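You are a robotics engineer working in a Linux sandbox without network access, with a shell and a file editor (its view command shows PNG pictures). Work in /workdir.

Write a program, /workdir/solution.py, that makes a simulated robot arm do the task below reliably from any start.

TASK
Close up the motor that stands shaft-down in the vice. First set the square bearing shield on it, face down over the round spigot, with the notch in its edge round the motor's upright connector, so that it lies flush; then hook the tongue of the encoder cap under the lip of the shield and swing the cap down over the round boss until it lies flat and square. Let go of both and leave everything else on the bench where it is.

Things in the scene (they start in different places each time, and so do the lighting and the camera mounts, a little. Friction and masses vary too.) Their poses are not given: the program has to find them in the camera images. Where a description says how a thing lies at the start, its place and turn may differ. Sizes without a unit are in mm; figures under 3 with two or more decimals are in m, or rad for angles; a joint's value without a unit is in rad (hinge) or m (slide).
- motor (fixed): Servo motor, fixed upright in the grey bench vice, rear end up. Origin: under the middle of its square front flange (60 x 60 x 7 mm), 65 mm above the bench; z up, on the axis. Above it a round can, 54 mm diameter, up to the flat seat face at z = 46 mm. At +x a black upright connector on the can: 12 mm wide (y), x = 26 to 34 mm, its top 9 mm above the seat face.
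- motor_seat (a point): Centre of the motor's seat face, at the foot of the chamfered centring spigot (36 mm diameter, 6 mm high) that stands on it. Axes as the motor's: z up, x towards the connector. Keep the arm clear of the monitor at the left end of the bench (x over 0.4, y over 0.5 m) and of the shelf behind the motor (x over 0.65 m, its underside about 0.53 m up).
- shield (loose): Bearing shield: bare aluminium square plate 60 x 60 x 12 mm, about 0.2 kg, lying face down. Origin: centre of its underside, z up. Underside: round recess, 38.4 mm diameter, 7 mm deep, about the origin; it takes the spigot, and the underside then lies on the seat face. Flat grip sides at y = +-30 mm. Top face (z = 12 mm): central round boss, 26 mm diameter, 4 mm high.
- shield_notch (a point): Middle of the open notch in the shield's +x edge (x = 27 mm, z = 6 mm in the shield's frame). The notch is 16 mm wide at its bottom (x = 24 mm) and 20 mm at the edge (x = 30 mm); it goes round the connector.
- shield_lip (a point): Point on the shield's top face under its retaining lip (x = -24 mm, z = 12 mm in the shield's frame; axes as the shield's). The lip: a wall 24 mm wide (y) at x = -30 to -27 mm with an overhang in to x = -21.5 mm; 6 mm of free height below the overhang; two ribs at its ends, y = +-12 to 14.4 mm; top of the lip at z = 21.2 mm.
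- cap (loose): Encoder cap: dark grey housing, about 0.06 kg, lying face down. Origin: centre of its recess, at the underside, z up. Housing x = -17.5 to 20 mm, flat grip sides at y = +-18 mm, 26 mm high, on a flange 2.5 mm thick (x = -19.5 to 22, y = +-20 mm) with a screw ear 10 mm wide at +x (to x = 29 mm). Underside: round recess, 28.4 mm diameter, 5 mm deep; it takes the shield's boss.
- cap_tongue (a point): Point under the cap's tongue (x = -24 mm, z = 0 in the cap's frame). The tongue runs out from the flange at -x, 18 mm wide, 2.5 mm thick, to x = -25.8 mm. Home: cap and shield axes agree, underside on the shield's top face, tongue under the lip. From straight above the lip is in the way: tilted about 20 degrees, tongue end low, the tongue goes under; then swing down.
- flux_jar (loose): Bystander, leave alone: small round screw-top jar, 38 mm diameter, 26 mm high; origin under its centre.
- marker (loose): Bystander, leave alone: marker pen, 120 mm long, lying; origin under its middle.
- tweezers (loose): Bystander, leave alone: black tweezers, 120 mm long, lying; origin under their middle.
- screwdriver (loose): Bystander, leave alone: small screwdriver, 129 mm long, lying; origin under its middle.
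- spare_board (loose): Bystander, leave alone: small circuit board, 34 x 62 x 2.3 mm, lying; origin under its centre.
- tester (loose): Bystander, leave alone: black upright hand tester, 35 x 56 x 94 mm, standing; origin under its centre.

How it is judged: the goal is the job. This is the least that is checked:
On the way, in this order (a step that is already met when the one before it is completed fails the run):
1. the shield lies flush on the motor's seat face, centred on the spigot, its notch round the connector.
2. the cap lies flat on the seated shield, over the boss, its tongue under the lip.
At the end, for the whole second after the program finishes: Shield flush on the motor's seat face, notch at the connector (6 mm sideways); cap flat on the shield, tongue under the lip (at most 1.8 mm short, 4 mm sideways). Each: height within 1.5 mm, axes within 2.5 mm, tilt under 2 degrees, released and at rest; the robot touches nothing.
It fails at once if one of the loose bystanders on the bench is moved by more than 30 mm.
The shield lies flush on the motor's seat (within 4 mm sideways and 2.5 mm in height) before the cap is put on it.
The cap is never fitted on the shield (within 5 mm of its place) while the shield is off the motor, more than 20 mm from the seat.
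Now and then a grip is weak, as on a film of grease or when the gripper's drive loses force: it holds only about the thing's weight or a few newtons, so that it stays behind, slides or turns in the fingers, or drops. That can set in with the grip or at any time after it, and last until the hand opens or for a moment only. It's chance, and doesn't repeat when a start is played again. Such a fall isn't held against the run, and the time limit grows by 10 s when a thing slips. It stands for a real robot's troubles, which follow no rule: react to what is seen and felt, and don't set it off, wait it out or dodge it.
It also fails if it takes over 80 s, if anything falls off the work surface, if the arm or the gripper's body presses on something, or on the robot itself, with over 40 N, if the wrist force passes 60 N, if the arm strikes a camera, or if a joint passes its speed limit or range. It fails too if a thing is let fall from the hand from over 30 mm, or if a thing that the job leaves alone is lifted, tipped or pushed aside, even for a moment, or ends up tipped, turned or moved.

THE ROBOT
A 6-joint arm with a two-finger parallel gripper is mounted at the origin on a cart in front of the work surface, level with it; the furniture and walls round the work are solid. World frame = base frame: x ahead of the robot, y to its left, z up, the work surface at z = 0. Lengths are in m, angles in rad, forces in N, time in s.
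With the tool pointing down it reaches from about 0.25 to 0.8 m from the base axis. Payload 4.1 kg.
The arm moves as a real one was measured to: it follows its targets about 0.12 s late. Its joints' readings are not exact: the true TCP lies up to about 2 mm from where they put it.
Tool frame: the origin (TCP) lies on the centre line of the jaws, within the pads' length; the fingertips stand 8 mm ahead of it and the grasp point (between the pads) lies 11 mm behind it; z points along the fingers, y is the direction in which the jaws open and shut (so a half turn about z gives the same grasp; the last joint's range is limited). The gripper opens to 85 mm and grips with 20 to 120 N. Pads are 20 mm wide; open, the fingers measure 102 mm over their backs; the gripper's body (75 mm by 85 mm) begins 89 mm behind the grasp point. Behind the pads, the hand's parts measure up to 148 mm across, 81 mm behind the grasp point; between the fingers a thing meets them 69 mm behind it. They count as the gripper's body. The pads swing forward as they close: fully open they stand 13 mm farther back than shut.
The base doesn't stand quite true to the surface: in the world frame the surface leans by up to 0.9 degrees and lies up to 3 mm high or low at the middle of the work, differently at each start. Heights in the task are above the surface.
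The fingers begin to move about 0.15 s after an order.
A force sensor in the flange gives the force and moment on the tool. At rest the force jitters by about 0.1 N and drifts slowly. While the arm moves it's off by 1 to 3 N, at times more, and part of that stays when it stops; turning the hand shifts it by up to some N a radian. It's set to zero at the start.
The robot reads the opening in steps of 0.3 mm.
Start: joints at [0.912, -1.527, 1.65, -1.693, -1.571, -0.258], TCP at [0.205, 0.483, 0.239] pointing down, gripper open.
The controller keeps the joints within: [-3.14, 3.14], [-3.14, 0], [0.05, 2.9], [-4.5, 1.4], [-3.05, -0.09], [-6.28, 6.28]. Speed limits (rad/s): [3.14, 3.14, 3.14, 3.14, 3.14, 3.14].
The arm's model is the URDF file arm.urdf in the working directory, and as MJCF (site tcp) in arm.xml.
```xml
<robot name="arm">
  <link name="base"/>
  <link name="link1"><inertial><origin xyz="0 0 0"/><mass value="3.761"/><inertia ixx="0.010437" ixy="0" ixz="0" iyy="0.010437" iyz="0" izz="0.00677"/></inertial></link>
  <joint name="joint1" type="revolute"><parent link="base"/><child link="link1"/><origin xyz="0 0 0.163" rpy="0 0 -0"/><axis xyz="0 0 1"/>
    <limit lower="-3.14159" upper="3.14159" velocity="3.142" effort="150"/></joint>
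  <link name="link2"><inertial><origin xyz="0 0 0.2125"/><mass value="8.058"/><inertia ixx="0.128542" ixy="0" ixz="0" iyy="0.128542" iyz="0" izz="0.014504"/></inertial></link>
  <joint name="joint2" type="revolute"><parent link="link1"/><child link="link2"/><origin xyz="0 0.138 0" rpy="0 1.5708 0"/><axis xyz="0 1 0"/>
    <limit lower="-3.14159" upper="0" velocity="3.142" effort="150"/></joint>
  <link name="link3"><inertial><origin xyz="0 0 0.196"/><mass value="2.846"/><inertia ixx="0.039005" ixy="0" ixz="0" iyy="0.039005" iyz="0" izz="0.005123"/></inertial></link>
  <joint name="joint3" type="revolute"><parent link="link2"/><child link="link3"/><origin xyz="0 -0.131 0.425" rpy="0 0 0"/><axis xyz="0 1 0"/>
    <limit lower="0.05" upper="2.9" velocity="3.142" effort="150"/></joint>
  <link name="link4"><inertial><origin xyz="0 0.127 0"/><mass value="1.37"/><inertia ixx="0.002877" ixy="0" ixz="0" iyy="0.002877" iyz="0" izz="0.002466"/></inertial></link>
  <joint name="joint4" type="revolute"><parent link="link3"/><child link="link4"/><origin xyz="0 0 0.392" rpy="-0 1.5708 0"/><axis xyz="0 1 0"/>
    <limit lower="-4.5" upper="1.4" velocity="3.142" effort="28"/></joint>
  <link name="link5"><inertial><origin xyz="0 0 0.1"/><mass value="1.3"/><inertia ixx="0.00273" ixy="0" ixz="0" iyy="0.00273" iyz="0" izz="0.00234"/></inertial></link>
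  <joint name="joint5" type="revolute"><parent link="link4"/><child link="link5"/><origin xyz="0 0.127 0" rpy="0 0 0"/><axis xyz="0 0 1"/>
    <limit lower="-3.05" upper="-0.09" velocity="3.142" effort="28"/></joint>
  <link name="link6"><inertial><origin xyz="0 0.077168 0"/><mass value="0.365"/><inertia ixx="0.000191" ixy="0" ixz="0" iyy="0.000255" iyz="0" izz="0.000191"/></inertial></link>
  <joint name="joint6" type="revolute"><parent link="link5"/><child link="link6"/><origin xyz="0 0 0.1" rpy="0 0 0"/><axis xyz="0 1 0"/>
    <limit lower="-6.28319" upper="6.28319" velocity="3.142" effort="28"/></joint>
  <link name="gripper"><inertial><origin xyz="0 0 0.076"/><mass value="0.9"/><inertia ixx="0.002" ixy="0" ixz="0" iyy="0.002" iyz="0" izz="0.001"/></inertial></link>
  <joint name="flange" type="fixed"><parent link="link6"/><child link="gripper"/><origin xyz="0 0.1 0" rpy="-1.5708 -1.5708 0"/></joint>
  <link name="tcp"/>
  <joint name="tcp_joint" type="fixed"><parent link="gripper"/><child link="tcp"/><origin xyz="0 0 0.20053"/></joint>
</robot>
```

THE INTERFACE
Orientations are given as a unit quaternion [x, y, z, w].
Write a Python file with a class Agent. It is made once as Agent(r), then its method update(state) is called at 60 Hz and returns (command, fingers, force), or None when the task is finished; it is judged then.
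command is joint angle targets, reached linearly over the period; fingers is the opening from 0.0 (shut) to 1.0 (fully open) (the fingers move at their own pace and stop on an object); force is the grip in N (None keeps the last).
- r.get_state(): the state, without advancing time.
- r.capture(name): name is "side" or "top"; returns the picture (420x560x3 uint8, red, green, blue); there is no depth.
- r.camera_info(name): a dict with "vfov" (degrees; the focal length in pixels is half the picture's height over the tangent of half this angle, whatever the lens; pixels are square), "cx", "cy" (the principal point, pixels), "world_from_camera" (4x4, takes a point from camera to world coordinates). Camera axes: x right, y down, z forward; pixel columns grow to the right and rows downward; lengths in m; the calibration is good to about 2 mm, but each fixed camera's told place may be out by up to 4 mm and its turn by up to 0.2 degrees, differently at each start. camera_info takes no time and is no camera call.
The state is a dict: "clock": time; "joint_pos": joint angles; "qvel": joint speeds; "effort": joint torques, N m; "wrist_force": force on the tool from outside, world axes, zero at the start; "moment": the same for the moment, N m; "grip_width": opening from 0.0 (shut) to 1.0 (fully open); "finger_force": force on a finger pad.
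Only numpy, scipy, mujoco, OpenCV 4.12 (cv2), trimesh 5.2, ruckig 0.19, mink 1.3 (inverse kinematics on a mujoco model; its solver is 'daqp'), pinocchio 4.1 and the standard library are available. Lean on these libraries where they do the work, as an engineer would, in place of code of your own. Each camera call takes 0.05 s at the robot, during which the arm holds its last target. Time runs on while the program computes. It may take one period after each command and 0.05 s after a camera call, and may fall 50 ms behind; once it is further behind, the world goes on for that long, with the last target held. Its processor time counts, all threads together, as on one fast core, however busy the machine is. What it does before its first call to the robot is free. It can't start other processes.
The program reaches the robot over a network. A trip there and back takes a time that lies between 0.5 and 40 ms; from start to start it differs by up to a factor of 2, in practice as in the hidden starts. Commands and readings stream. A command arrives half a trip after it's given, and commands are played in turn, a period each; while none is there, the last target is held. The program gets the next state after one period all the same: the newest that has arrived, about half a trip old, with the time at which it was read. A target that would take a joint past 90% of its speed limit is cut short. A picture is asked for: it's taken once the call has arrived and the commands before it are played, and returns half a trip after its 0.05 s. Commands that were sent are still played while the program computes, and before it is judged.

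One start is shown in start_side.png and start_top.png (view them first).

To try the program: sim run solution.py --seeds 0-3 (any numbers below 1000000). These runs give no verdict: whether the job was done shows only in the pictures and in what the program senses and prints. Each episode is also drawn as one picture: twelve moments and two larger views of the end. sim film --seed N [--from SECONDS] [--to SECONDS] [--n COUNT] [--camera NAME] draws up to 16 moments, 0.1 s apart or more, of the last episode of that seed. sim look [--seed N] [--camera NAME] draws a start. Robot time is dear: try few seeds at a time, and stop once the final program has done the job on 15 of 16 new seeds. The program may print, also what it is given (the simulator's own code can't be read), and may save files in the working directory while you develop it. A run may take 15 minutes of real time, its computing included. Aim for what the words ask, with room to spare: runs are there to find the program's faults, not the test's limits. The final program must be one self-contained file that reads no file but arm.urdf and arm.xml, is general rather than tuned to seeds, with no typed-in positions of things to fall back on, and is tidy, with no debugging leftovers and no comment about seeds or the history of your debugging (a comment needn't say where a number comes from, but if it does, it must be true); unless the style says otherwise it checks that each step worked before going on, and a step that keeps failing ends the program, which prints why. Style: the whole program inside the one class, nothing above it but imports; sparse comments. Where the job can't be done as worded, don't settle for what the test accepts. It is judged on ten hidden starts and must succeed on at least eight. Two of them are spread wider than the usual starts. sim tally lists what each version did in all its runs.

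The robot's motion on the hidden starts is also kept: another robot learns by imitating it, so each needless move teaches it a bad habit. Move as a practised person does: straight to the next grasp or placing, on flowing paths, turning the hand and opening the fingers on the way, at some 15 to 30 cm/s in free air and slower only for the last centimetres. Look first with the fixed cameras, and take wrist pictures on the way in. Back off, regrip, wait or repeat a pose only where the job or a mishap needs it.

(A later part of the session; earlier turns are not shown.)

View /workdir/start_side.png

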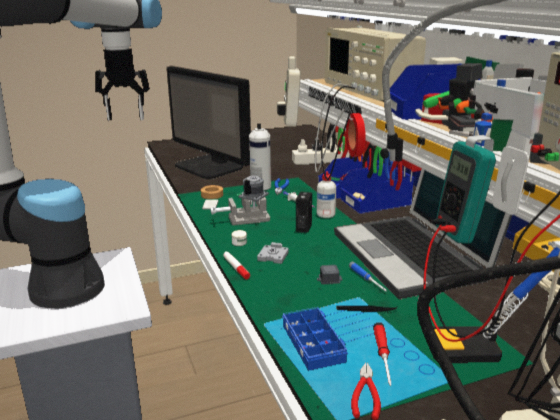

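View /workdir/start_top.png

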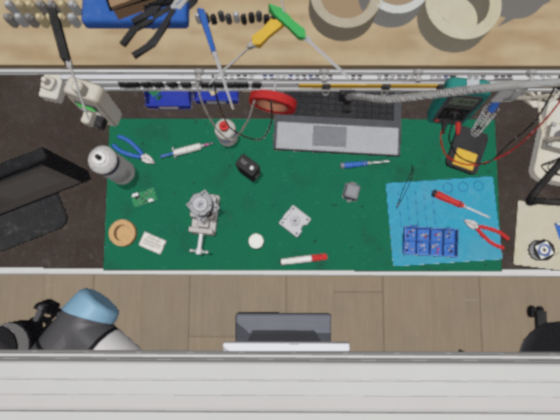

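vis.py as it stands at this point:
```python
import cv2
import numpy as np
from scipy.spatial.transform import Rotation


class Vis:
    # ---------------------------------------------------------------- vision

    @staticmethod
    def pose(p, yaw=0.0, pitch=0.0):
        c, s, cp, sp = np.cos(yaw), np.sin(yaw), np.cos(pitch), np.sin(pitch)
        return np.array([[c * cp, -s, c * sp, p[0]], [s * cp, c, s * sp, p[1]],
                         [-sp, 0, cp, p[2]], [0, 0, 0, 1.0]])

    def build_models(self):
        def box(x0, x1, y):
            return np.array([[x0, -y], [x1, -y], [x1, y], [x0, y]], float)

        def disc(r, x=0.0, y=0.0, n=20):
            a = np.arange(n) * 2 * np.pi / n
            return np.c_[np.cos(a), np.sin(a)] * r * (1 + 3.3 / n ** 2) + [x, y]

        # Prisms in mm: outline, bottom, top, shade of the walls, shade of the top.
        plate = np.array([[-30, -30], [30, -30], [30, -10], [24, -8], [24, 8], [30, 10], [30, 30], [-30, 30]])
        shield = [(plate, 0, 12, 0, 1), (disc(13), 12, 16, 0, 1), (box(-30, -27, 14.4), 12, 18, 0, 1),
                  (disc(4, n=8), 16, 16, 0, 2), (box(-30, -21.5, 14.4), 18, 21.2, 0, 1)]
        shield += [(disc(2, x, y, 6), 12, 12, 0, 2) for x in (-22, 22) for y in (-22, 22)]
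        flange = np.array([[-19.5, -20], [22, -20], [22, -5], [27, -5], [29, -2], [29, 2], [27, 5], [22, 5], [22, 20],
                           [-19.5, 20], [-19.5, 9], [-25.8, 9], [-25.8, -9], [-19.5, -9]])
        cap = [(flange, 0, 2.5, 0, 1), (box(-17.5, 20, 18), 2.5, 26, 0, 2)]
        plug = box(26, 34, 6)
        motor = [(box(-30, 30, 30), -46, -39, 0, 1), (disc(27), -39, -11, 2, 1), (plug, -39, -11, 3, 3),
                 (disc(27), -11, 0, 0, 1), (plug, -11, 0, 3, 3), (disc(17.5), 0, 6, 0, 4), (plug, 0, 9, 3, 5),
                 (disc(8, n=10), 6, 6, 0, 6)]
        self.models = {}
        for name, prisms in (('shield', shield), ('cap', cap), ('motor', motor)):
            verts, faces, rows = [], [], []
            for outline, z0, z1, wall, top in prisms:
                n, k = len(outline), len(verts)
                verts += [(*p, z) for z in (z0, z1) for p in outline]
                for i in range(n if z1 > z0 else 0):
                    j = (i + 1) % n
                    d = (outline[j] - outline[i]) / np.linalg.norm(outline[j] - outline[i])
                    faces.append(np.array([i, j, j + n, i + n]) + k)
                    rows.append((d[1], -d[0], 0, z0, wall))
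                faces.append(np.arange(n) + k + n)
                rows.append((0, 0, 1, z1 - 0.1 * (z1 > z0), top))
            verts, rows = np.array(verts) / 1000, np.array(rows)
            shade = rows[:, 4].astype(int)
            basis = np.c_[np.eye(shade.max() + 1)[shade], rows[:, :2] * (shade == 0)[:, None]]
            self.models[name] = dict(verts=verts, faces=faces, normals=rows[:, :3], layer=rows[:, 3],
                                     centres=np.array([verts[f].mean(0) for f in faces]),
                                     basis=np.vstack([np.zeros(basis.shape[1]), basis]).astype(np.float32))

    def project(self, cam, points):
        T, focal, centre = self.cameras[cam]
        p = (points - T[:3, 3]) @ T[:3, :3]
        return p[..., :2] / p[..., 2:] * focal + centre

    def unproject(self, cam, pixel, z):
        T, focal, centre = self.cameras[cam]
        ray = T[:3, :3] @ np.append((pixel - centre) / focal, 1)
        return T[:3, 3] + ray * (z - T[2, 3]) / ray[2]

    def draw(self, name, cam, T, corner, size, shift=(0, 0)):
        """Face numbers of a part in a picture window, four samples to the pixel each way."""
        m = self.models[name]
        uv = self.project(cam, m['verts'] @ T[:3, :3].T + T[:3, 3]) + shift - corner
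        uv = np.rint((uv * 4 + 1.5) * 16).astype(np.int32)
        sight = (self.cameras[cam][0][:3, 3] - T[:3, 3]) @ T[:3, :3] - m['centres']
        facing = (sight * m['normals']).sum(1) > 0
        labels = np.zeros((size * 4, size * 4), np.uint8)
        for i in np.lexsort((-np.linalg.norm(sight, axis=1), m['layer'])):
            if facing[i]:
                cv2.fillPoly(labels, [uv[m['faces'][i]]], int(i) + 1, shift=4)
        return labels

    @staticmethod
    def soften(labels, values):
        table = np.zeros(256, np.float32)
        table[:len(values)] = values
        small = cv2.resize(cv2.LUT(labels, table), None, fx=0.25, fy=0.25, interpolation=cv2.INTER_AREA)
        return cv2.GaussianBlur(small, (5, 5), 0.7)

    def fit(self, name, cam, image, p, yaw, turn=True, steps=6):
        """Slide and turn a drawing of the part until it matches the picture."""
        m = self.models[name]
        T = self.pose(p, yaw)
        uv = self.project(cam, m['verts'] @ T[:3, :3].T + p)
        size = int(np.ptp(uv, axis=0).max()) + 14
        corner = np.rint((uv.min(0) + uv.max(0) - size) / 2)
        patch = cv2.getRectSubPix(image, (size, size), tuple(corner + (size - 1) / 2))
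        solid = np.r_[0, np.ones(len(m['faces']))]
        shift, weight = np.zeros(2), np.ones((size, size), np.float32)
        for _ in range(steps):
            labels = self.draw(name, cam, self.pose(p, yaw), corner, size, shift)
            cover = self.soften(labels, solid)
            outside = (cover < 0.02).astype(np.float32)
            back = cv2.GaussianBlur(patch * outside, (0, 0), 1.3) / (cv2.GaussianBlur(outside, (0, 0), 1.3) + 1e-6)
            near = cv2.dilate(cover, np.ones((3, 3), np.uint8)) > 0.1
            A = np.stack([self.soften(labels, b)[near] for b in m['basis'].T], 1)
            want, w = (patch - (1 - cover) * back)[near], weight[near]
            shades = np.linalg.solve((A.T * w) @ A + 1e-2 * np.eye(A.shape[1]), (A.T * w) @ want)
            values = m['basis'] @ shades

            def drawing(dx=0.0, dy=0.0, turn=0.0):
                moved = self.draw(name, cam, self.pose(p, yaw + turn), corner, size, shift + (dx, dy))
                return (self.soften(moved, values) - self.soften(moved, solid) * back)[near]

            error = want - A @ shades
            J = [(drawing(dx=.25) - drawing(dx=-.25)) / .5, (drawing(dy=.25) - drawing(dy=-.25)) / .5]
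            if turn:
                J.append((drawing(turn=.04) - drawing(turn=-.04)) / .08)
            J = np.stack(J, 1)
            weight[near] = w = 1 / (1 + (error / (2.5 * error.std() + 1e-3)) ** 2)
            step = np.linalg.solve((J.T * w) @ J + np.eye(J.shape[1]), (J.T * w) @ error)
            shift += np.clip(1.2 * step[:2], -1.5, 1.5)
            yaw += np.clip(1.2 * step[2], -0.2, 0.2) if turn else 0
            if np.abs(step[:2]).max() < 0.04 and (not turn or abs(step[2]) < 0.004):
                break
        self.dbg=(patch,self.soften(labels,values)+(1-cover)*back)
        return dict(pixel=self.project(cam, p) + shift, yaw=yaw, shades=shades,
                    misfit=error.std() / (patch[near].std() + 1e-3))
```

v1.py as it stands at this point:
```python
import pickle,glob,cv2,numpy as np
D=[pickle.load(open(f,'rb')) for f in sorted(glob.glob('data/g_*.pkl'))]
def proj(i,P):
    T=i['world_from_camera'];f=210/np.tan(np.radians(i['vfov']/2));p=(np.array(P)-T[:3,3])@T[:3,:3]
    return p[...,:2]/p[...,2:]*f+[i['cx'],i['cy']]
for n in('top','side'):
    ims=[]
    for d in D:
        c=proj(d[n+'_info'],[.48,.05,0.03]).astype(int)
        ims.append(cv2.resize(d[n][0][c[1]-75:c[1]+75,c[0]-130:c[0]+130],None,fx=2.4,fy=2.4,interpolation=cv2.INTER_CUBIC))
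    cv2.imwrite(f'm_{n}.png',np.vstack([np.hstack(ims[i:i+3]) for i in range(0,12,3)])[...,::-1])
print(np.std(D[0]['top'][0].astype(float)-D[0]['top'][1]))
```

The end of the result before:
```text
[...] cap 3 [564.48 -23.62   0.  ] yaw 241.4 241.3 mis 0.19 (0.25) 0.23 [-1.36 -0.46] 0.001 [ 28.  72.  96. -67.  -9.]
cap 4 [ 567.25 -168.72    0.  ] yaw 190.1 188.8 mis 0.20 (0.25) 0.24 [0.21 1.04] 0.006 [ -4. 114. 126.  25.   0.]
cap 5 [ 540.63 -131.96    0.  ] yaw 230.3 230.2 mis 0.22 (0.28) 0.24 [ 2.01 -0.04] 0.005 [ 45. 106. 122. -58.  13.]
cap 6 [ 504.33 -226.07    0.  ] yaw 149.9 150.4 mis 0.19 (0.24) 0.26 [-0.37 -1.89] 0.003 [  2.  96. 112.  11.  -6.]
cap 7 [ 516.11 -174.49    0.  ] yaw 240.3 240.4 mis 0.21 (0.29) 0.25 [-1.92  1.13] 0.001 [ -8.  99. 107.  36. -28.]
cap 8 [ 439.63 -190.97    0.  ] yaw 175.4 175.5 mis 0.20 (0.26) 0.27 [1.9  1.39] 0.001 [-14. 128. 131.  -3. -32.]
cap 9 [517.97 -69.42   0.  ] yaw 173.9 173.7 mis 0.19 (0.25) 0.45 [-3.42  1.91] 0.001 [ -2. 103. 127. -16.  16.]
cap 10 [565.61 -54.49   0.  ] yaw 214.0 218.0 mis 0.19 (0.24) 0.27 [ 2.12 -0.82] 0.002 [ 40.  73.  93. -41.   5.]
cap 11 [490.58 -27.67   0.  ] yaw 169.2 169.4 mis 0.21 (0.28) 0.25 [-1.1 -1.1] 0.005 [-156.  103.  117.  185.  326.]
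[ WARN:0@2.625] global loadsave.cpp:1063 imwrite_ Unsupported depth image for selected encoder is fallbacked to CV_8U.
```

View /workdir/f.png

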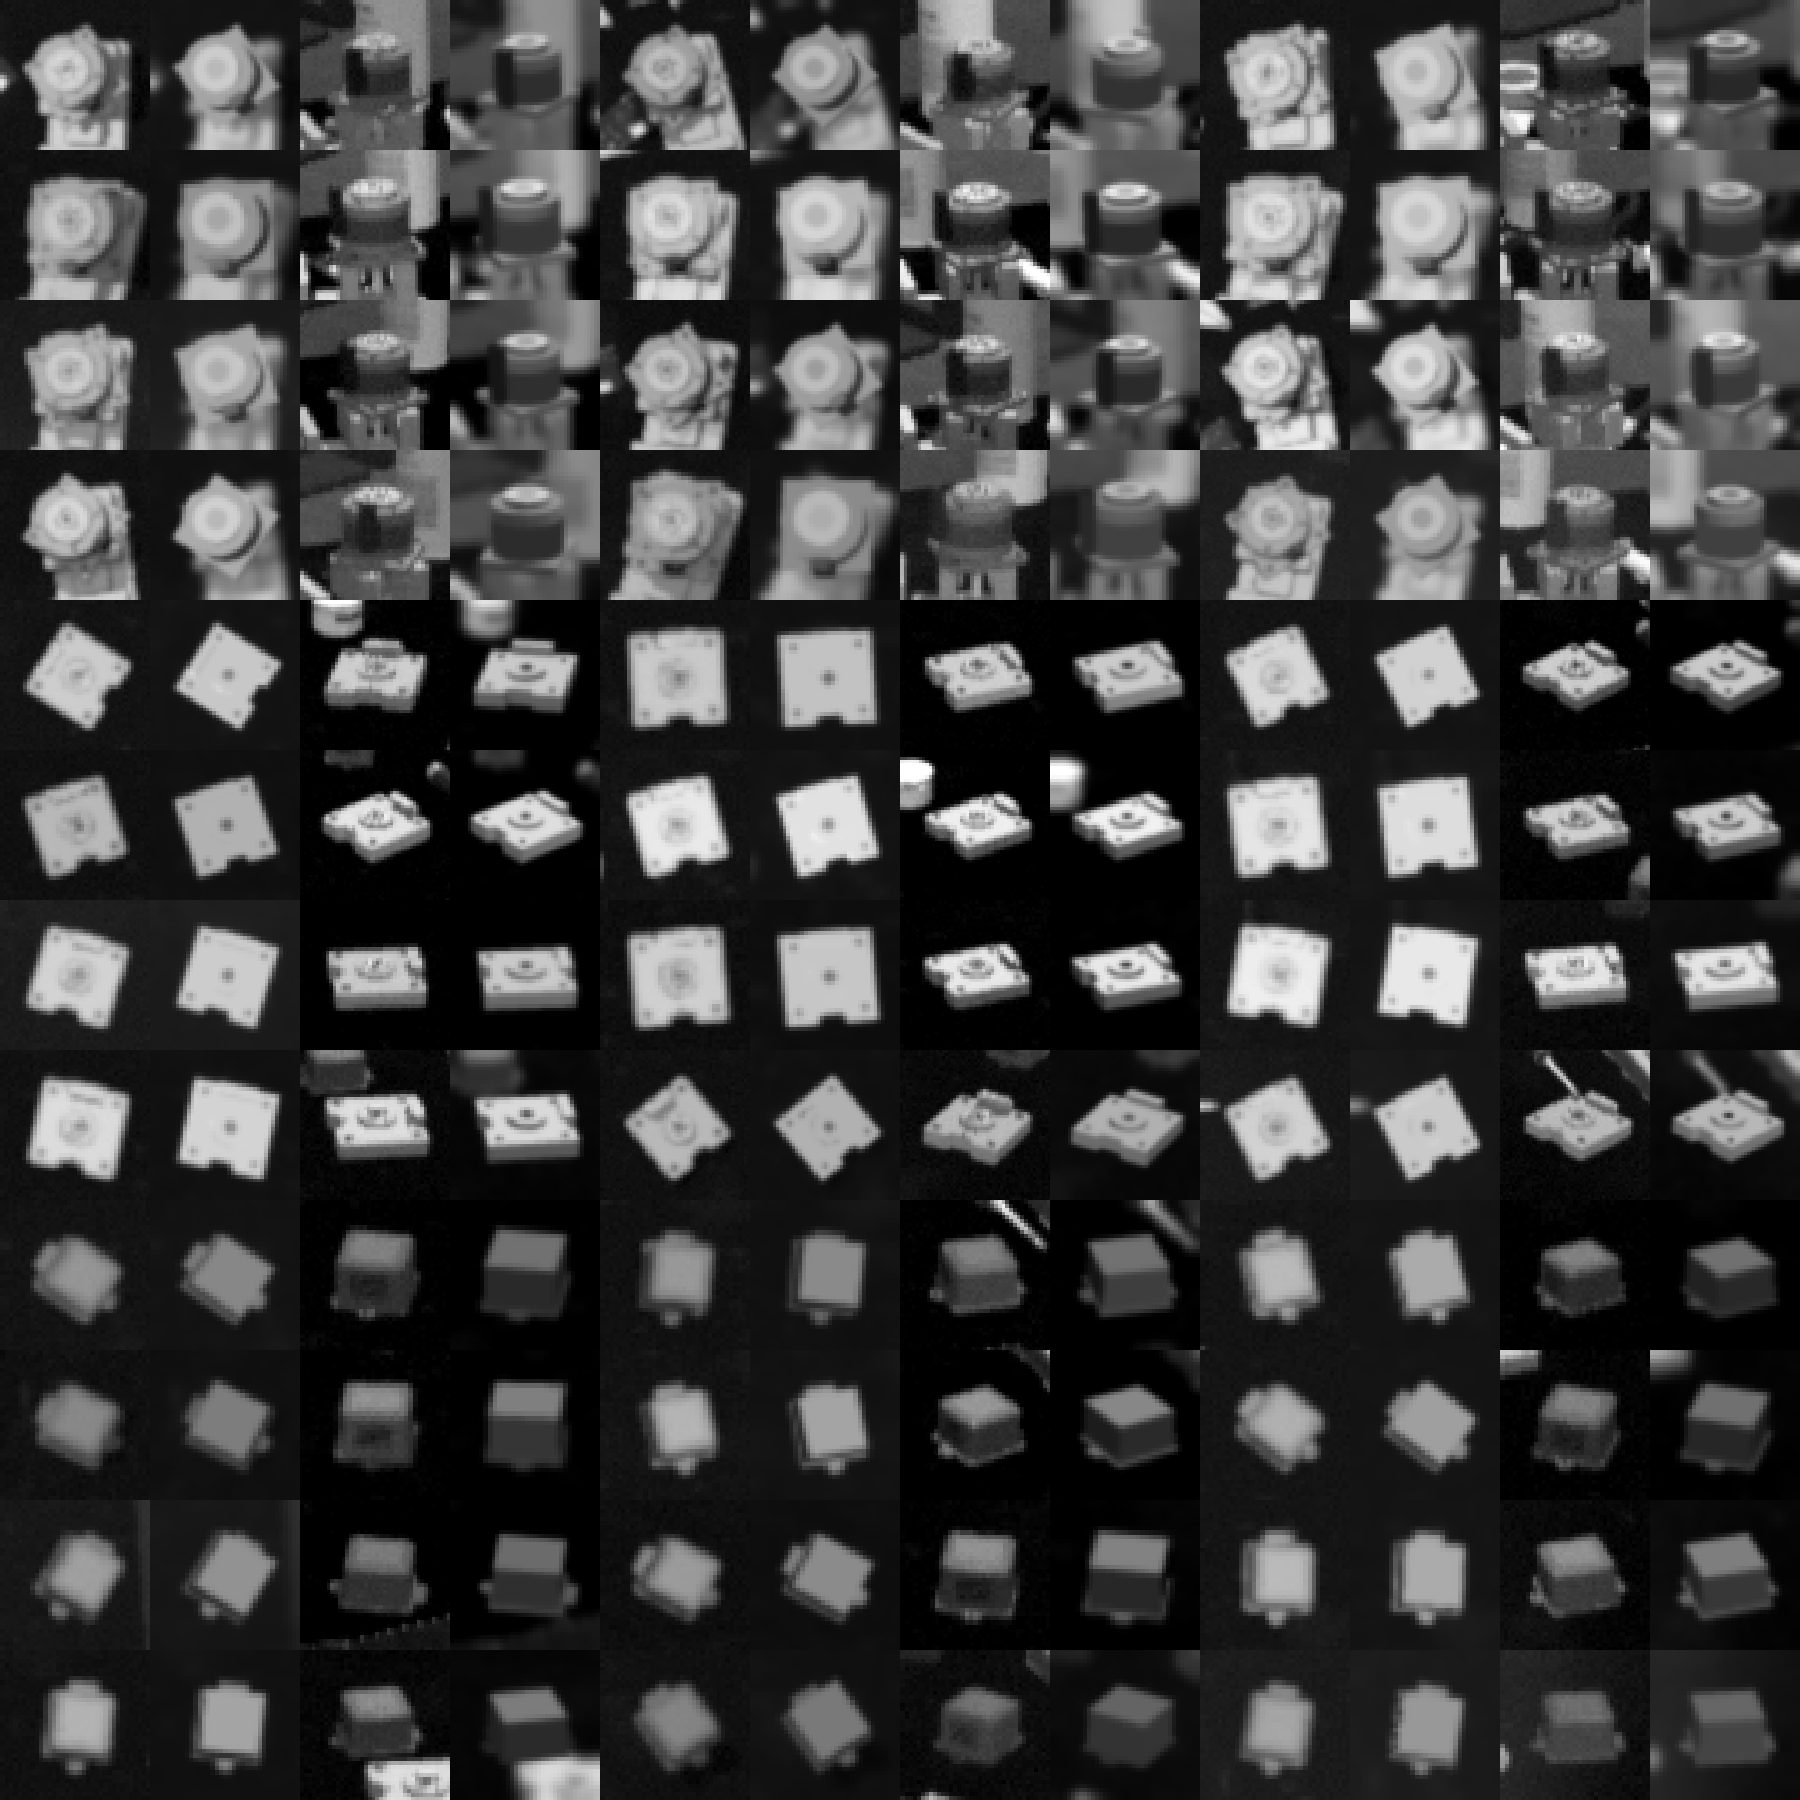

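```bash
cd /workdir; cat > vis.py <<'E'
import cv2
import numpy as np


class Vis:
    PAR=dict(bevel=2.5,corner=2,top=.8,side=.6,hole=22.5,band=-11,sp=17.5,fc=2,sc=1.5,pl=-39,cb=.5)

    @staticmethod
    def pose(p, yaw=0.0, pitch=0.0):
        c, s, cp, sp = np.cos(yaw), np.sin(yaw), np.cos(pitch), np.sin(pitch)
        return np.array([[c * cp, -s, c * sp, p[0]], [s * cp, c, s * sp, p[1]],
                         [-sp, 0, cp, p[2]], [0, 0, 0, 1.0]])

    def build_models(self):
        P=self.PAR
        def box(x0, x1, y, cut=0.0):
            if not cut:
                return np.array([[x0, -y], [x1, -y], [x1, y], [x0, y]])
            return np.array([[x0, cut - y], [x0 + cut, -y], [x1 - cut, -y], [x1, cut - y],
                             [x1, y - cut], [x1 - cut, y], [x0 + cut, y], [x0, y - cut]])

        def disc(r, x=0.0, y=0.0, n=16):
            a = np.arange(n) * 2 * np.pi / n
            return np.c_[np.cos(a), np.sin(a)] * r * (1 + 3.3 / n ** 2) + [x, y]

        # Prisms in mm: outline, bottom, top, shade of the walls, shade of the top, outline at the top if it differs.
        plate = np.insert(box(-30, 30, 30, P['sc']), 4, [[30, -10], [24, -8], [24, 8], [30, 10]], 0)
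        shield = [(plate, 0, 12, 0, 1), (disc(13), 12, 16, 0, 1), (box(-30, -27, 14.4), 12, 18, 0, 1),
                  (disc(4, n=8), 16, 16, 0, 2), (box(-30, -21.5, 14.4), 18, 21.2, 0, 1)]
        shield += [(disc(2, x, y, 6), 12, 12, 0, 2) for x in (-P['hole'], P['hole']) for y in (-P['hole'], P['hole'])]
        b=P['bevel']
        flange = np.insert(box(-19.5, 22, 20, P['corner']), 4, [[22, -5], [26, -5], [29, -2], [29, 2], [26, 5], [22, 5]], 0)
        flange = np.vstack([flange, [[-19.5, 9], [-25.8, 9], [-25.8, -9], [-19.5, -9]]])
        housing = box(-17.5, 20, 18, P['corner'])
        cap = [(flange, 0, 2.5, 0, 1), (housing, 2.5, 26-b, 0, 1), (housing, 26-b, 26, 2, 1, box(-17.5+b, 20-b, 18-b, P['corner']))]
        plug = box(26, 34, 6)
        z=P['band']
        motor = [(box(-30, 30, 30,P['fc']), -46, -39, 0, 1), (disc(27), -39, z, 2, 1), (plug, P['pl'], z, 3, 3),
                 (disc(27), z, 0, 0, 1), (plug, z, 0, 3, 3), (disc(18), 0, 6, 0, 4, disc(P['sp'])), (plug, 0, 9, 3, 5),
                 (disc(8, n=10), 6, 6, 0, 6)]
        self.models = {}
        for name, prisms, shades in (('shield', shield, [.4, 1, .6]), ('cap', cap, [.3, .7, .5]),
                                     ('motor', motor, [.45, .85, .25, .13, 1.05, .35, .85])):
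            verts, faces, rows = [], [], []
            for outline, z0, z1, wall, top, *upper in prisms:
                n, k = len(outline), len(verts)
                verts += [(*p, z0) for p in outline] + [(*p, z1) for p in (upper[0] if upper else outline)]
                for i in range(n if z1 > z0 else 0):
                    faces.append(k + np.array([i, (i + 1) % n, (i + 1) % n + n, i + n]))
                    a, b, _, d = (np.array(verts[j]) for j in faces[-1])
                    normal = np.cross(b - a, d - a)
                    rows.append((*normal / np.linalg.norm(normal), z0, wall))
                faces.append(k + n + np.arange(n))
                rows.append((0, 0, 1, z1 - 0.1 * (z1 > z0), top))
            verts, rows = np.array(verts) / 1000, np.array(rows)
            basis = np.c_[np.eye(len(shades))[rows[:, 4].astype(int)], rows[:, :2] * 0.5]
            self.models[name] = dict(verts=verts, faces=faces, normals=rows[:, :3], layer=rows[:, 3],
                                     centres=np.array([verts[f].mean(0) for f in faces]), shades=np.r_[shades, 0, 0],
                                     basis=np.vstack([np.zeros(basis.shape[1]), basis]))

    def project(self, cam, points):
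        T, focal, centre = self.cameras[cam]
        p = (points - T[:3, 3]) @ T[:3, :3]
        return p[..., :2] / p[..., 2:] * focal + centre

    def unproject(self, cam, pixel, z):
        T, focal, centre = self.cameras[cam]
        ray = (pixel - centre) / focal @ T[:3, :2].T + T[:3, 2]
        return T[:3, 3] + ray * (z - T[2, 3]) / ray[..., 2:]

    def draw(self, name, cam, T, corner, size):
        """Face numbers of a part in a picture window, four samples to the pixel each way."""
        m = self.models[name]
        uv = self.project(cam, m['verts'] @ T[:3, :3].T + T[:3, 3]) - corner
        uv = np.rint((uv * 4 + 1.5) * 16).astype(np.int32)
        sight = (self.cameras[cam][0][:3, 3] - T[:3, 3]) @ T[:3, :3] - m['centres']
        facing = (sight * m['normals']).sum(1) > 0
        labels = np.zeros((size * 4, size * 4), np.uint8)
        for i in np.lexsort((-np.linalg.norm(sight, axis=1), m['layer'])):
            if facing[i]:
                cv2.fillPoly(labels, [uv[m['faces'][i]]], int(i) + 1, shift=4)
        return labels

    def shade(self, cam, labels, values):
        table = np.zeros(256, np.float32)
        table[:len(values)] = values
        small = cv2.resize(cv2.LUT(labels, table), None, fx=0.25, fy=0.25, interpolation=cv2.INTER_AREA)
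        return cv2.GaussianBlur(small, (5, 5), self.PAR[cam])

    def fit(self, name, cam, image, p, yaw, turn=True, steps=8):
        """Slide and turn a drawing of the part until it matches the picture."""
        m = self.models[name]
        uv = self.project(cam, m['verts'] @ self.pose(p, yaw)[:3, :3].T + p)
        size = int(np.ptp(uv, axis=0).max()) + 14
        corner = np.rint((uv.min(0) + uv.max(0) - size) / 2)
        patch = cv2.getRectSubPix(image, (size, size), tuple(corner + (size - 1) / 2))
        solid = np.r_[0, np.ones(len(m['faces']))]
        shift, weight = np.zeros(2), np.ones((size, size), np.float32)
        for _ in range(steps):
            labels = self.draw(name, cam, self.pose(p, yaw), corner - shift, size)
            cover = self.shade(cam, labels, solid)
            outside = (cover < 0.02).astype(np.float32)
            back = cv2.GaussianBlur(patch * outside, (0, 0), 1.3) / (cv2.GaussianBlur(outside, (0, 0), 1.3) + 1e-6)
            near = cv2.dilate(cover, np.ones((3, 3), np.uint8)) > 0.1
            A = np.stack([self.shade(cam, labels, b)[near] for b in m['basis'].T], 1)
            want, w = (patch - (1 - cover) * back)[near], weight[near]
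            usual = A @ m['shades']
            gain = (usual * w) @ want / ((usual * w) @ usual)
            shades = gain * m['shades'] + np.linalg.solve((A.T * w) @ A + 3 * np.eye(A.shape[1]),
                                                          (A.T * w) @ (want - gain * usual))
            error = want - A @ shades

            def drawing(d):
                moved = self.draw(name, cam, self.pose(p, yaw + d[2]), corner - shift - d[:2], size)
                return (self.shade(cam, moved, m['basis'] @ shades) - self.shade(cam, moved, solid) * back)[near]

            J = np.stack([(drawing(d) - drawing(-d)) / (2 * d.sum()) for d in np.diag([.25, .25, .04])[:2 + turn]], 1)
            weight[near] = w = 1 / (1 + (error / (2.5 * error.std() + 1e-3)) ** 2)
            step = np.linalg.solve((J.T * w) @ J + np.eye(J.shape[1]), (J.T * w) @ error)
            shift += np.clip(1.2 * step[:2], -1.5, 1.5)
            yaw += np.clip(1.2 * step[2], -0.2, 0.2) if turn else 0
            if np.abs(step[:2]).max() < 0.04 and (not turn or abs(step[2]) < 0.004):
                break
        self.dbg=(patch,self.shade(cam,labels,m['basis']@shades)+(1-cover)*back)
        return dict(pixel=self.project(cam, p) + shift, yaw=yaw, gain=gain, shades=shades,
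                    misfit=error.std() / (patch[near].std() + 1e-3))

    def likeness(self, name, cam, image, points, yaws):
        """For each turn, how well the picture correlates with the part standing at each of the points."""
        m, size = self.models[name], 41
        uv = np.rint(self.project(cam, points)).astype(int).clip(0, np.array(image.shape[::-1]) - 1)
        low, high = uv.min(0), uv.max(0)
        window = cv2.getRectSubPix(image, tuple(high - low + size), tuple((low + high) / 2))
        middle = points.mean(0)
        scores = []
        for yaw in yaws:
            labels = self.draw(name, cam, self.pose(middle, yaw), self.project(cam, middle) - size // 2, size)
            template = self.shade(cam, labels, m['basis'] @ m['shades'])
            mask = (labels[2::4, 2::4] > 0).astype(np.float32)
            if name != 'motor':
                mask = cv2.dilate(mask, np.ones((5, 5), np.uint8))
            template = (template - template[mask > 0].mean()) * mask
            match, total, squares = (cv2.matchTemplate(a, b, cv2.TM_CCORR) for a, b in
                                     ((window, template), (window, mask), (window ** 2, mask)))
            spread = np.sqrt(np.maximum(squares - total ** 2 / mask.sum(), 0) + 50 * mask.sum())
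            score = match / spread / np.linalg.norm(template)
            if cam == 'side':
                score = cv2.dilate(score, np.ones((11, 11), np.uint8))
            scores.append(score[uv[:, 1] - low[1], uv[:, 0] - low[0]])
        return np.array(scores)

    def find(self, name, images, z):
        x, y = np.meshgrid(np.arange(0.34, 0.68, 0.002), np.arange(-0.38, 0.42, 0.002))
        points = np.c_[x.ravel(), y.ravel(), np.full(x.size, z)]
        yaws = np.arange(16) * np.pi / 8
        scores = sum(self.likeness(name, cam, images[cam], points, yaws) for cam in images)
        best, found = scores.max(0), []
        for _ in range(3):
            i = best.argmax()
            sc=best[i]
            best[np.linalg.norm(points - points[i], axis=1) < 0.015] = -1
            found.append((self.identify(name, images, points[i], yaws[scores[:, i].argmax()]),sc))
        return found

    def identify(self, name, images, p, yaw):
        """Fit the part near p in both pictures, trying each quarter turn."""
        top = self.fit(name, 'top', images['top'], p, yaw)
        p = self.unproject('top', top['pixel'], p[2])
        around = p + 0.002 * np.mgrid[-1:2, -1:2, 0:1].reshape(3, -1).T
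        side = self.fit(name, 'side', images['side'], p, top['yaw'], turn=False,steps=10)
        q = self.unproject('side', side['pixel'], p[2])
        pairs = []
        for quarter in range(4):
            a = self.fit(name, 'top', images['top'], p, top['yaw'] + quarter * np.pi / 2, steps=4)
            pairs.append((a, self.fit(name, 'side', images['side'], q, a['yaw'], turn=False, steps=4)))
        pairs.sort(key=lambda pair: pair[0]['misfit'] + 0.5 * pair[1]['misfit'])
        top, side = pairs[0]
        self.margin=pairs[1][0]['misfit']+.5*pairs[1][1]['misfit']-top['misfit']-.5*side['misfit']
        top = self.fit(name, 'top', images['top'], self.unproject('top', top['pixel'], p[2]), top['yaw'])
        side = self.fit(name, 'side', images['side'], self.unproject('side', side['pixel'], p[2]), top['yaw'])
        return dict(top=top, side=side,margin=self.margin)
E
cat > t2.py <<'E'
from vis import *
import time,pickle,glob,sys
cv2.setNumThreads(1)
D=[pickle.load(open(f,'rb')) for f in sorted(glob.glob('data/g_*.pkl'))]
V=Vis();V.build_models()
np.set_printoptions(precision=2,suppress=True,linewidth=200)
def setup(d):
    V.cameras={n:(d[n+'_info']['world_from_camera'],210/np.tan(np.radians(d[n+'_info']['vfov']/2)),np.array([d[n+'_info']['cx'],d[n+'_info']['cy']])) for n in('top','side')}
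    return {n:(d[n][0][...,0]-.2*d[n][0][...,1]).astype('f4') for n in V.cameras}
R={}
for nm,z in(('motor',.111),('shield',0),('cap',0)):
  for k,d in enumerate(D):
    I=setup(d);t=time.time();F=V.find(nm,I,z);t=time.time()-t
    r=F[0][0];P=V.unproject('top',r['top']['pixel'],z);R[nm,k]=r
    print(nm,k,P[:2]*1000,'%.1f %.1f'%tuple(np.degrees([r['top']['yaw'],r['side']['yaw']])%360),r['side']['pixel']-V.project('side',P),'m%.2f t%.2f'%(r['margin'],t),[(round(float(s),2),round(float(f['top']['misfit']),2),round(float(f['side']['misfit']),2)) for f,s in F])
  for c in('top','side'):print(np.mean([R[nm,k][c]['shades']/R[nm,k][c]['gain'] for k in range(12)],0),np.array([R[nm,k][c]['gain'] for k in range(12)]).round())
def cost(nm,cams):
    V.build_models();s=0
    for k,d in enumerate(D):
        I=setup(d)
        for c in cams:
            r=R[nm,k][c];s+=V.fit(nm,c,I[c],V.unproject(c,r['pixel'],.111*(nm=='motor')),r['yaw'])['misfit']
    return round(float(s/12/len(cams)),4)
B=('top','side')
for nm,par,vals,cams in(('shield','top',(.6,.7,.8,.9,1),B[:1]),('shield','side',(.4,.5,.6,.7,.8),B[1:]),('shield','hole',(21,22,23,24),B),('shield','sc',(.5,1,2,3,4),B),('cap','bevel',(1,2,3,4,5),B),('cap','corner',(1,2,3,4),B),('motor','band',(-5,-7,-9,-11,-14),B),('motor','sp',(14,15,16,17,18),B),('motor','fc',(.5,2,4,6),B),('motor','pl',(-39,-34,-28,-22),B)):
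    o=[]
    for v in vals: V.PAR[par]=v;o.append(cost(nm,cams))
    V.PAR[par]=vals[np.argmin(o)];print(par,vals,o)
E
python t2.py
```

```text
motor 0 [466.35  63.41] 272.4 253.8 [-0.06  5.33] m0.01 t0.37 [(1.4, 0.12, 0.5), (1.36, 0.34, 0.33), (1.24, 0.6, 0.55)]
motor 1 [551.85 284.63] 222.4 225.3 [2.33 1.4 ] m0.01 t0.40 [(1.46, 0.34, 0.39), (1.36, 0.12, 0.68), (1.29, 0.5, 0.5)]
motor 2 [433.62 236.44] 200.9 204.5 [0.24 1.92] m0.06 t0.37 [(1.35, 0.33, 0.43), (1.24, 0.11, 0.58), (1.17, 0.52, 0.51)]
motor 3 [497.58 218.47] 181.2 183.2 [-2.24 -1.22] m0.01 t0.34 [(1.43, 0.43, 0.39), (1.31, 0.13, 0.68), (1.22, 0.36, 0.43)]
motor 4 [568.08 210.92] 185.3 184.6 [-0.95 -1.5 ] m0.13 t0.31 [(1.48, 0.26, 0.36), (1.34, 0.49, 0.49), (1.34, 0.19, 0.71)]
motor 5 [533.71 197.79] 183.8 183.4 [ 0.79 -0.37] m0.09 t0.35 [(1.48, 0.3, 0.44), (1.31, 0.12, 0.53), (1.2, 0.5, 0.54)]
motor 6 [476.14 193.22] 200.6 199.5 [ 0.33 -1.78] m0.06 t0.37 [(1.5, 0.34, 0.33), (1.32, 0.49, 0.55), (1.31, 0.34, 0.46)]
motor 7 [392.81  63.07] 91.3 78.0 [-7.97 -1.84] m0.02 t0.35 [(1.36, 0.11, 0.52), (1.3, 0.51, 0.51), (1.28, 0.28, 0.35)]
motor 8 [553.17 294.91] 217.3 217.8 [1.28 1.47] m0.08 t0.38 [(1.38, 0.3, 0.34), (1.37, 0.13, 0.63), (1.27, 0.4, 0.51)]
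motor 9 [492.71 259.9 ] 237.8 239.9 [-3.97  0.71] m0.02 t0.34 [(1.4, 0.37, 0.38), (1.23, 0.44, 0.56), (1.2, 0.24, 0.5)]
motor 10 [459.52 152.86] 179.5 182.6 [ 1.01 -0.31] m0.03 t0.33 [(1.48, 0.38, 0.33), (1.32, 0.34, 0.48), (1.21, 0.39, 0.33)]
motor 11 [480.9  -24.11] 332.7 331.6 [2.83 1.76] m0.00 t0.33 [(1.43, 0.41, 0.66), (1.34, 0.43, 0.51), (1.32, 0.56, 0.65)]
[0.58 0.7  0.22 0.15 1.28 0.39 1.13 0.02 0.03] [ 89. 137. 166. 143. 167. 167. 153.  74. 171. 159. 134.  75.]
[ 0.5   0.77  0.26  0.74  1.11  0.66  0.83  0.01 -0.13] [ 51. 151. 132. 152. 155. 133. 136.  18. 161. 144. 140.  92.]
shield 0 [466.23 -35.68] 238.0 238.1 [-1.71  0.11] m0.23 t0.20 [(1.74, 0.16, 0.19), (1.34, 0.16, 0.19), (1.33, 0.16, 0.19)]
shield 1 [469.23 -76.29] 181.8 181.1 [3.34 1.5 ] m0.22 t0.23 [(1.82, 0.15, 0.2), (1.31, 0.14, 0.2), (1.3, 0.13, 0.2)]
shield 2 [ 529.22 -160.97] 202.7 203.0 [-0.01  1.64] m0.22 t0.23 [(1.81, 0.13, 0.2), (1.38, 0.13, 0.21), (1.31, 0.13, 0.2)]
shield 3 [ 529.76 -151.97] 195.9 195.7 [-1.71 -0.03] m0.22 t0.23 [(1.74, 0.13, 0.21), (1.31, 0.21, 0.29), (1.3, 0.12, 0.21)]
shield 4 [491.74 -10.13] 193.7 193.6 [-0.53 -0.31] m0.22 t0.22 [(1.84, 0.13, 0.2), (1.43, 0.13, 0.2), (1.43, 0.13, 0.2)]
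shield 5 [524.44 -22.35] 185.7 185.5 [ 1.33 -0.43] m0.21 t0.24 [(1.85, 0.15, 0.2), (1.38, 0.15, 0.21), (1.38, 0.17, 0.26)]
shield 6 [526.77 -49.64] 164.7 164.1 [ 0.03 -1.88] m0.21 t0.23 [(1.8, 0.14, 0.18), (1.4, 0.15, 0.17), (1.37, 0.14, 0.18)]
shield 7 [463.65 -80.79] 184.3 184.0 [-2.3   0.37] m0.20 t0.21 [(1.83, 0.16, 0.22), (1.34, 0.16, 0.22), (1.33, 0.16, 0.22)]
shield 8 [529.09 -13.44] 169.0 168.1 [1.65 1.39] m0.17 t0.25 [(1.74, 0.14, 0.2), (1.36, 0.14, 0.19), (1.35, 0.14, 0.2)]
shield 9 [ 515.54 -149.73] 168.2 167.5 [-3.96  0.76] m0.21 t0.23 [(1.65, 0.14, 0.21), (1.31, 0.14, 0.22), (1.28, 0.15, 0.21)]
shield 10 [ 482.13 -164.22] 219.2 219.9 [ 2.32 -1.33] m0.20 t0.27 [(1.67, 0.18, 0.25), (1.38, 0.18, 0.3), (1.32, 0.48, 0.39)]
shield 11 [ 561.02 -139.54] 203.7 203.3 [-1.17 -0.81] m0.24 t0.25 [(1.8, 0.11, 0.21), (1.33, 0.11, 0.21), (1.31, 0.18, 0.42)]
[ 0.57  1.    0.54  0.03 -0.06] [156. 152. 164. 139. 176. 174. 159. 156. 181. 166. 138. 159.]
[ 0.44  0.99  0.44 -0.02  0.08] [153. 159. 149. 169. 178. 149. 156. 170. 176. 162. 142. 147.]
cap 0 [ 481.96 -171.04] 234.8 236.2 [-1.82  0.47] m0.16 t0.25 [(1.73, 0.11, 0.21), (1.69, 0.45, 0.44), (1.38, 0.26, 0.36)]
cap 1 [ 560.14 -196.92] 172.8 171.2 [3.91 2.01] m0.16 t0.26 [(1.67, 0.17, 0.21), (1.64, 0.44, 0.48), (1.33, 0.26, 0.42)]
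cap 2 [472.91 -20.36] 193.7 193.8 [0.46 1.7 ] m0.18 t0.22 [(1.85, 0.1, 0.2), (1.74, 0.45, 0.47), (1.41, 0.1, 0.2)]
cap 3 [565.15 -23.94] 241.6 242.5 [-1.85 -0.85] m0.13 t0.24 [(1.87, 0.2, 0.26), (1.73, 0.47, 0.43), (1.37, 0.21, 0.25)]
cap 4 [ 567.22 -169.11] 190.8 190.8 [0.24 0.49] m0.13 t0.24 [(1.69, 0.14, 0.15), (1.68, 0.43, 0.45), (1.41, 0.18, 0.48)]
cap 5 [ 540.87 -132.5 ] 228.9 229.9 [ 1.72 -0.56] m0.16 t0.23 [(1.79, 0.12, 0.19), (1.72, 0.48, 0.44), (1.45, 0.25, 0.42)]
cap 6 [437.3   32.48] 239.6 250.3 [ 0.34 -3.37] m0.05 t0.24 [(1.7, 0.49, 0.46), (1.65, 0.13, 0.2), (1.46, 0.26, 0.45)]
cap 7 [ 516.29 -175.01] 240.8 240.1 [-2.24  0.53] m0.17 t0.25 [(1.67, 0.12, 0.2), (1.66, 0.47, 0.52), (1.36, 0.3, 0.45)]
cap 8 [ 439.73 -191.14] 176.1 176.3 [1.79 0.87] m0.18 t0.26 [(1.7, 0.09, 0.2), (1.67, 0.44, 0.46), (1.35, 0.25, 0.45)]
cap 9 [518.09 -69.93] 173.3 168.9 [-3.87  1.07] m0.18 t0.29 [(1.8, 0.17, 0.54), (1.72, 0.44, 0.42), (1.35, 0.24, 0.51)]
cap 10 [565.91 -54.95] 214.1 215.3 [ 1.79 -1.4 ] m0.14 t0.24 [(1.83, 0.19, 0.28), (1.63, 0.49, 0.48), (1.37, 0.18, 0.27)]
cap 11 [490.69 -28.2 ] 168.7 168.9 [-1.16 -1.58] m0.16 t0.25 [(1.79, 0.12, 0.21), (1.61, 0.43, 0.43), (1.43, 0.12, 0.21)]
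[ 0.2   0.72  0.43 -0.04  0.  ] [155. 151. 193. 138. 183. 179. 202. 156. 194. 180. 135. 169.]
[ 0.24  0.72  0.51 -0.01  0.04] [121. 130. 118. 140. 141. 120. 284. 135. 142. 128. 118. 128.]
top (0.6, 0.7, 0.8, 0.9, 1) [0.1769, 0.1525, 0.1424, 0.1402, 0.1428]
side (0.4, 0.5, 0.6, 0.7, 0.8) [0.2818, 0.2402, 0.2067, 0.1945, 0.1948]
hole (21, 22, 23, 24) [0.1752, 0.1684, 0.1679, 0.1739]
sc (0.5, 1, 2, 3, 4) [0.1697, 0.1679, 0.1694, 0.1738, 0.184]
bevel (1, 2, 3, 4, 5) [0.2212, 0.2016, 0.1988, 0.2097, 0.2315]
corner (1, 2, 3, 4) [0.2027, 0.1988, 0.2015, 0.2054]
band (-5, -7, -9, -11, -14) [0.3589, 0.3604, 0.3641, 0.3661, 0.3699]
sp (14, 15, 16, 17, 18) [0.3731, 0.37, 0.3663, 0.3644, 0.3561]
fc (0.5, 2, 4, 6) [0.3567, 0.3561, 0.3598, 0.3667]
pl (-39, -34, -28, -22) [0.3561, 0.3578, 0.3524, 0.3547]
```

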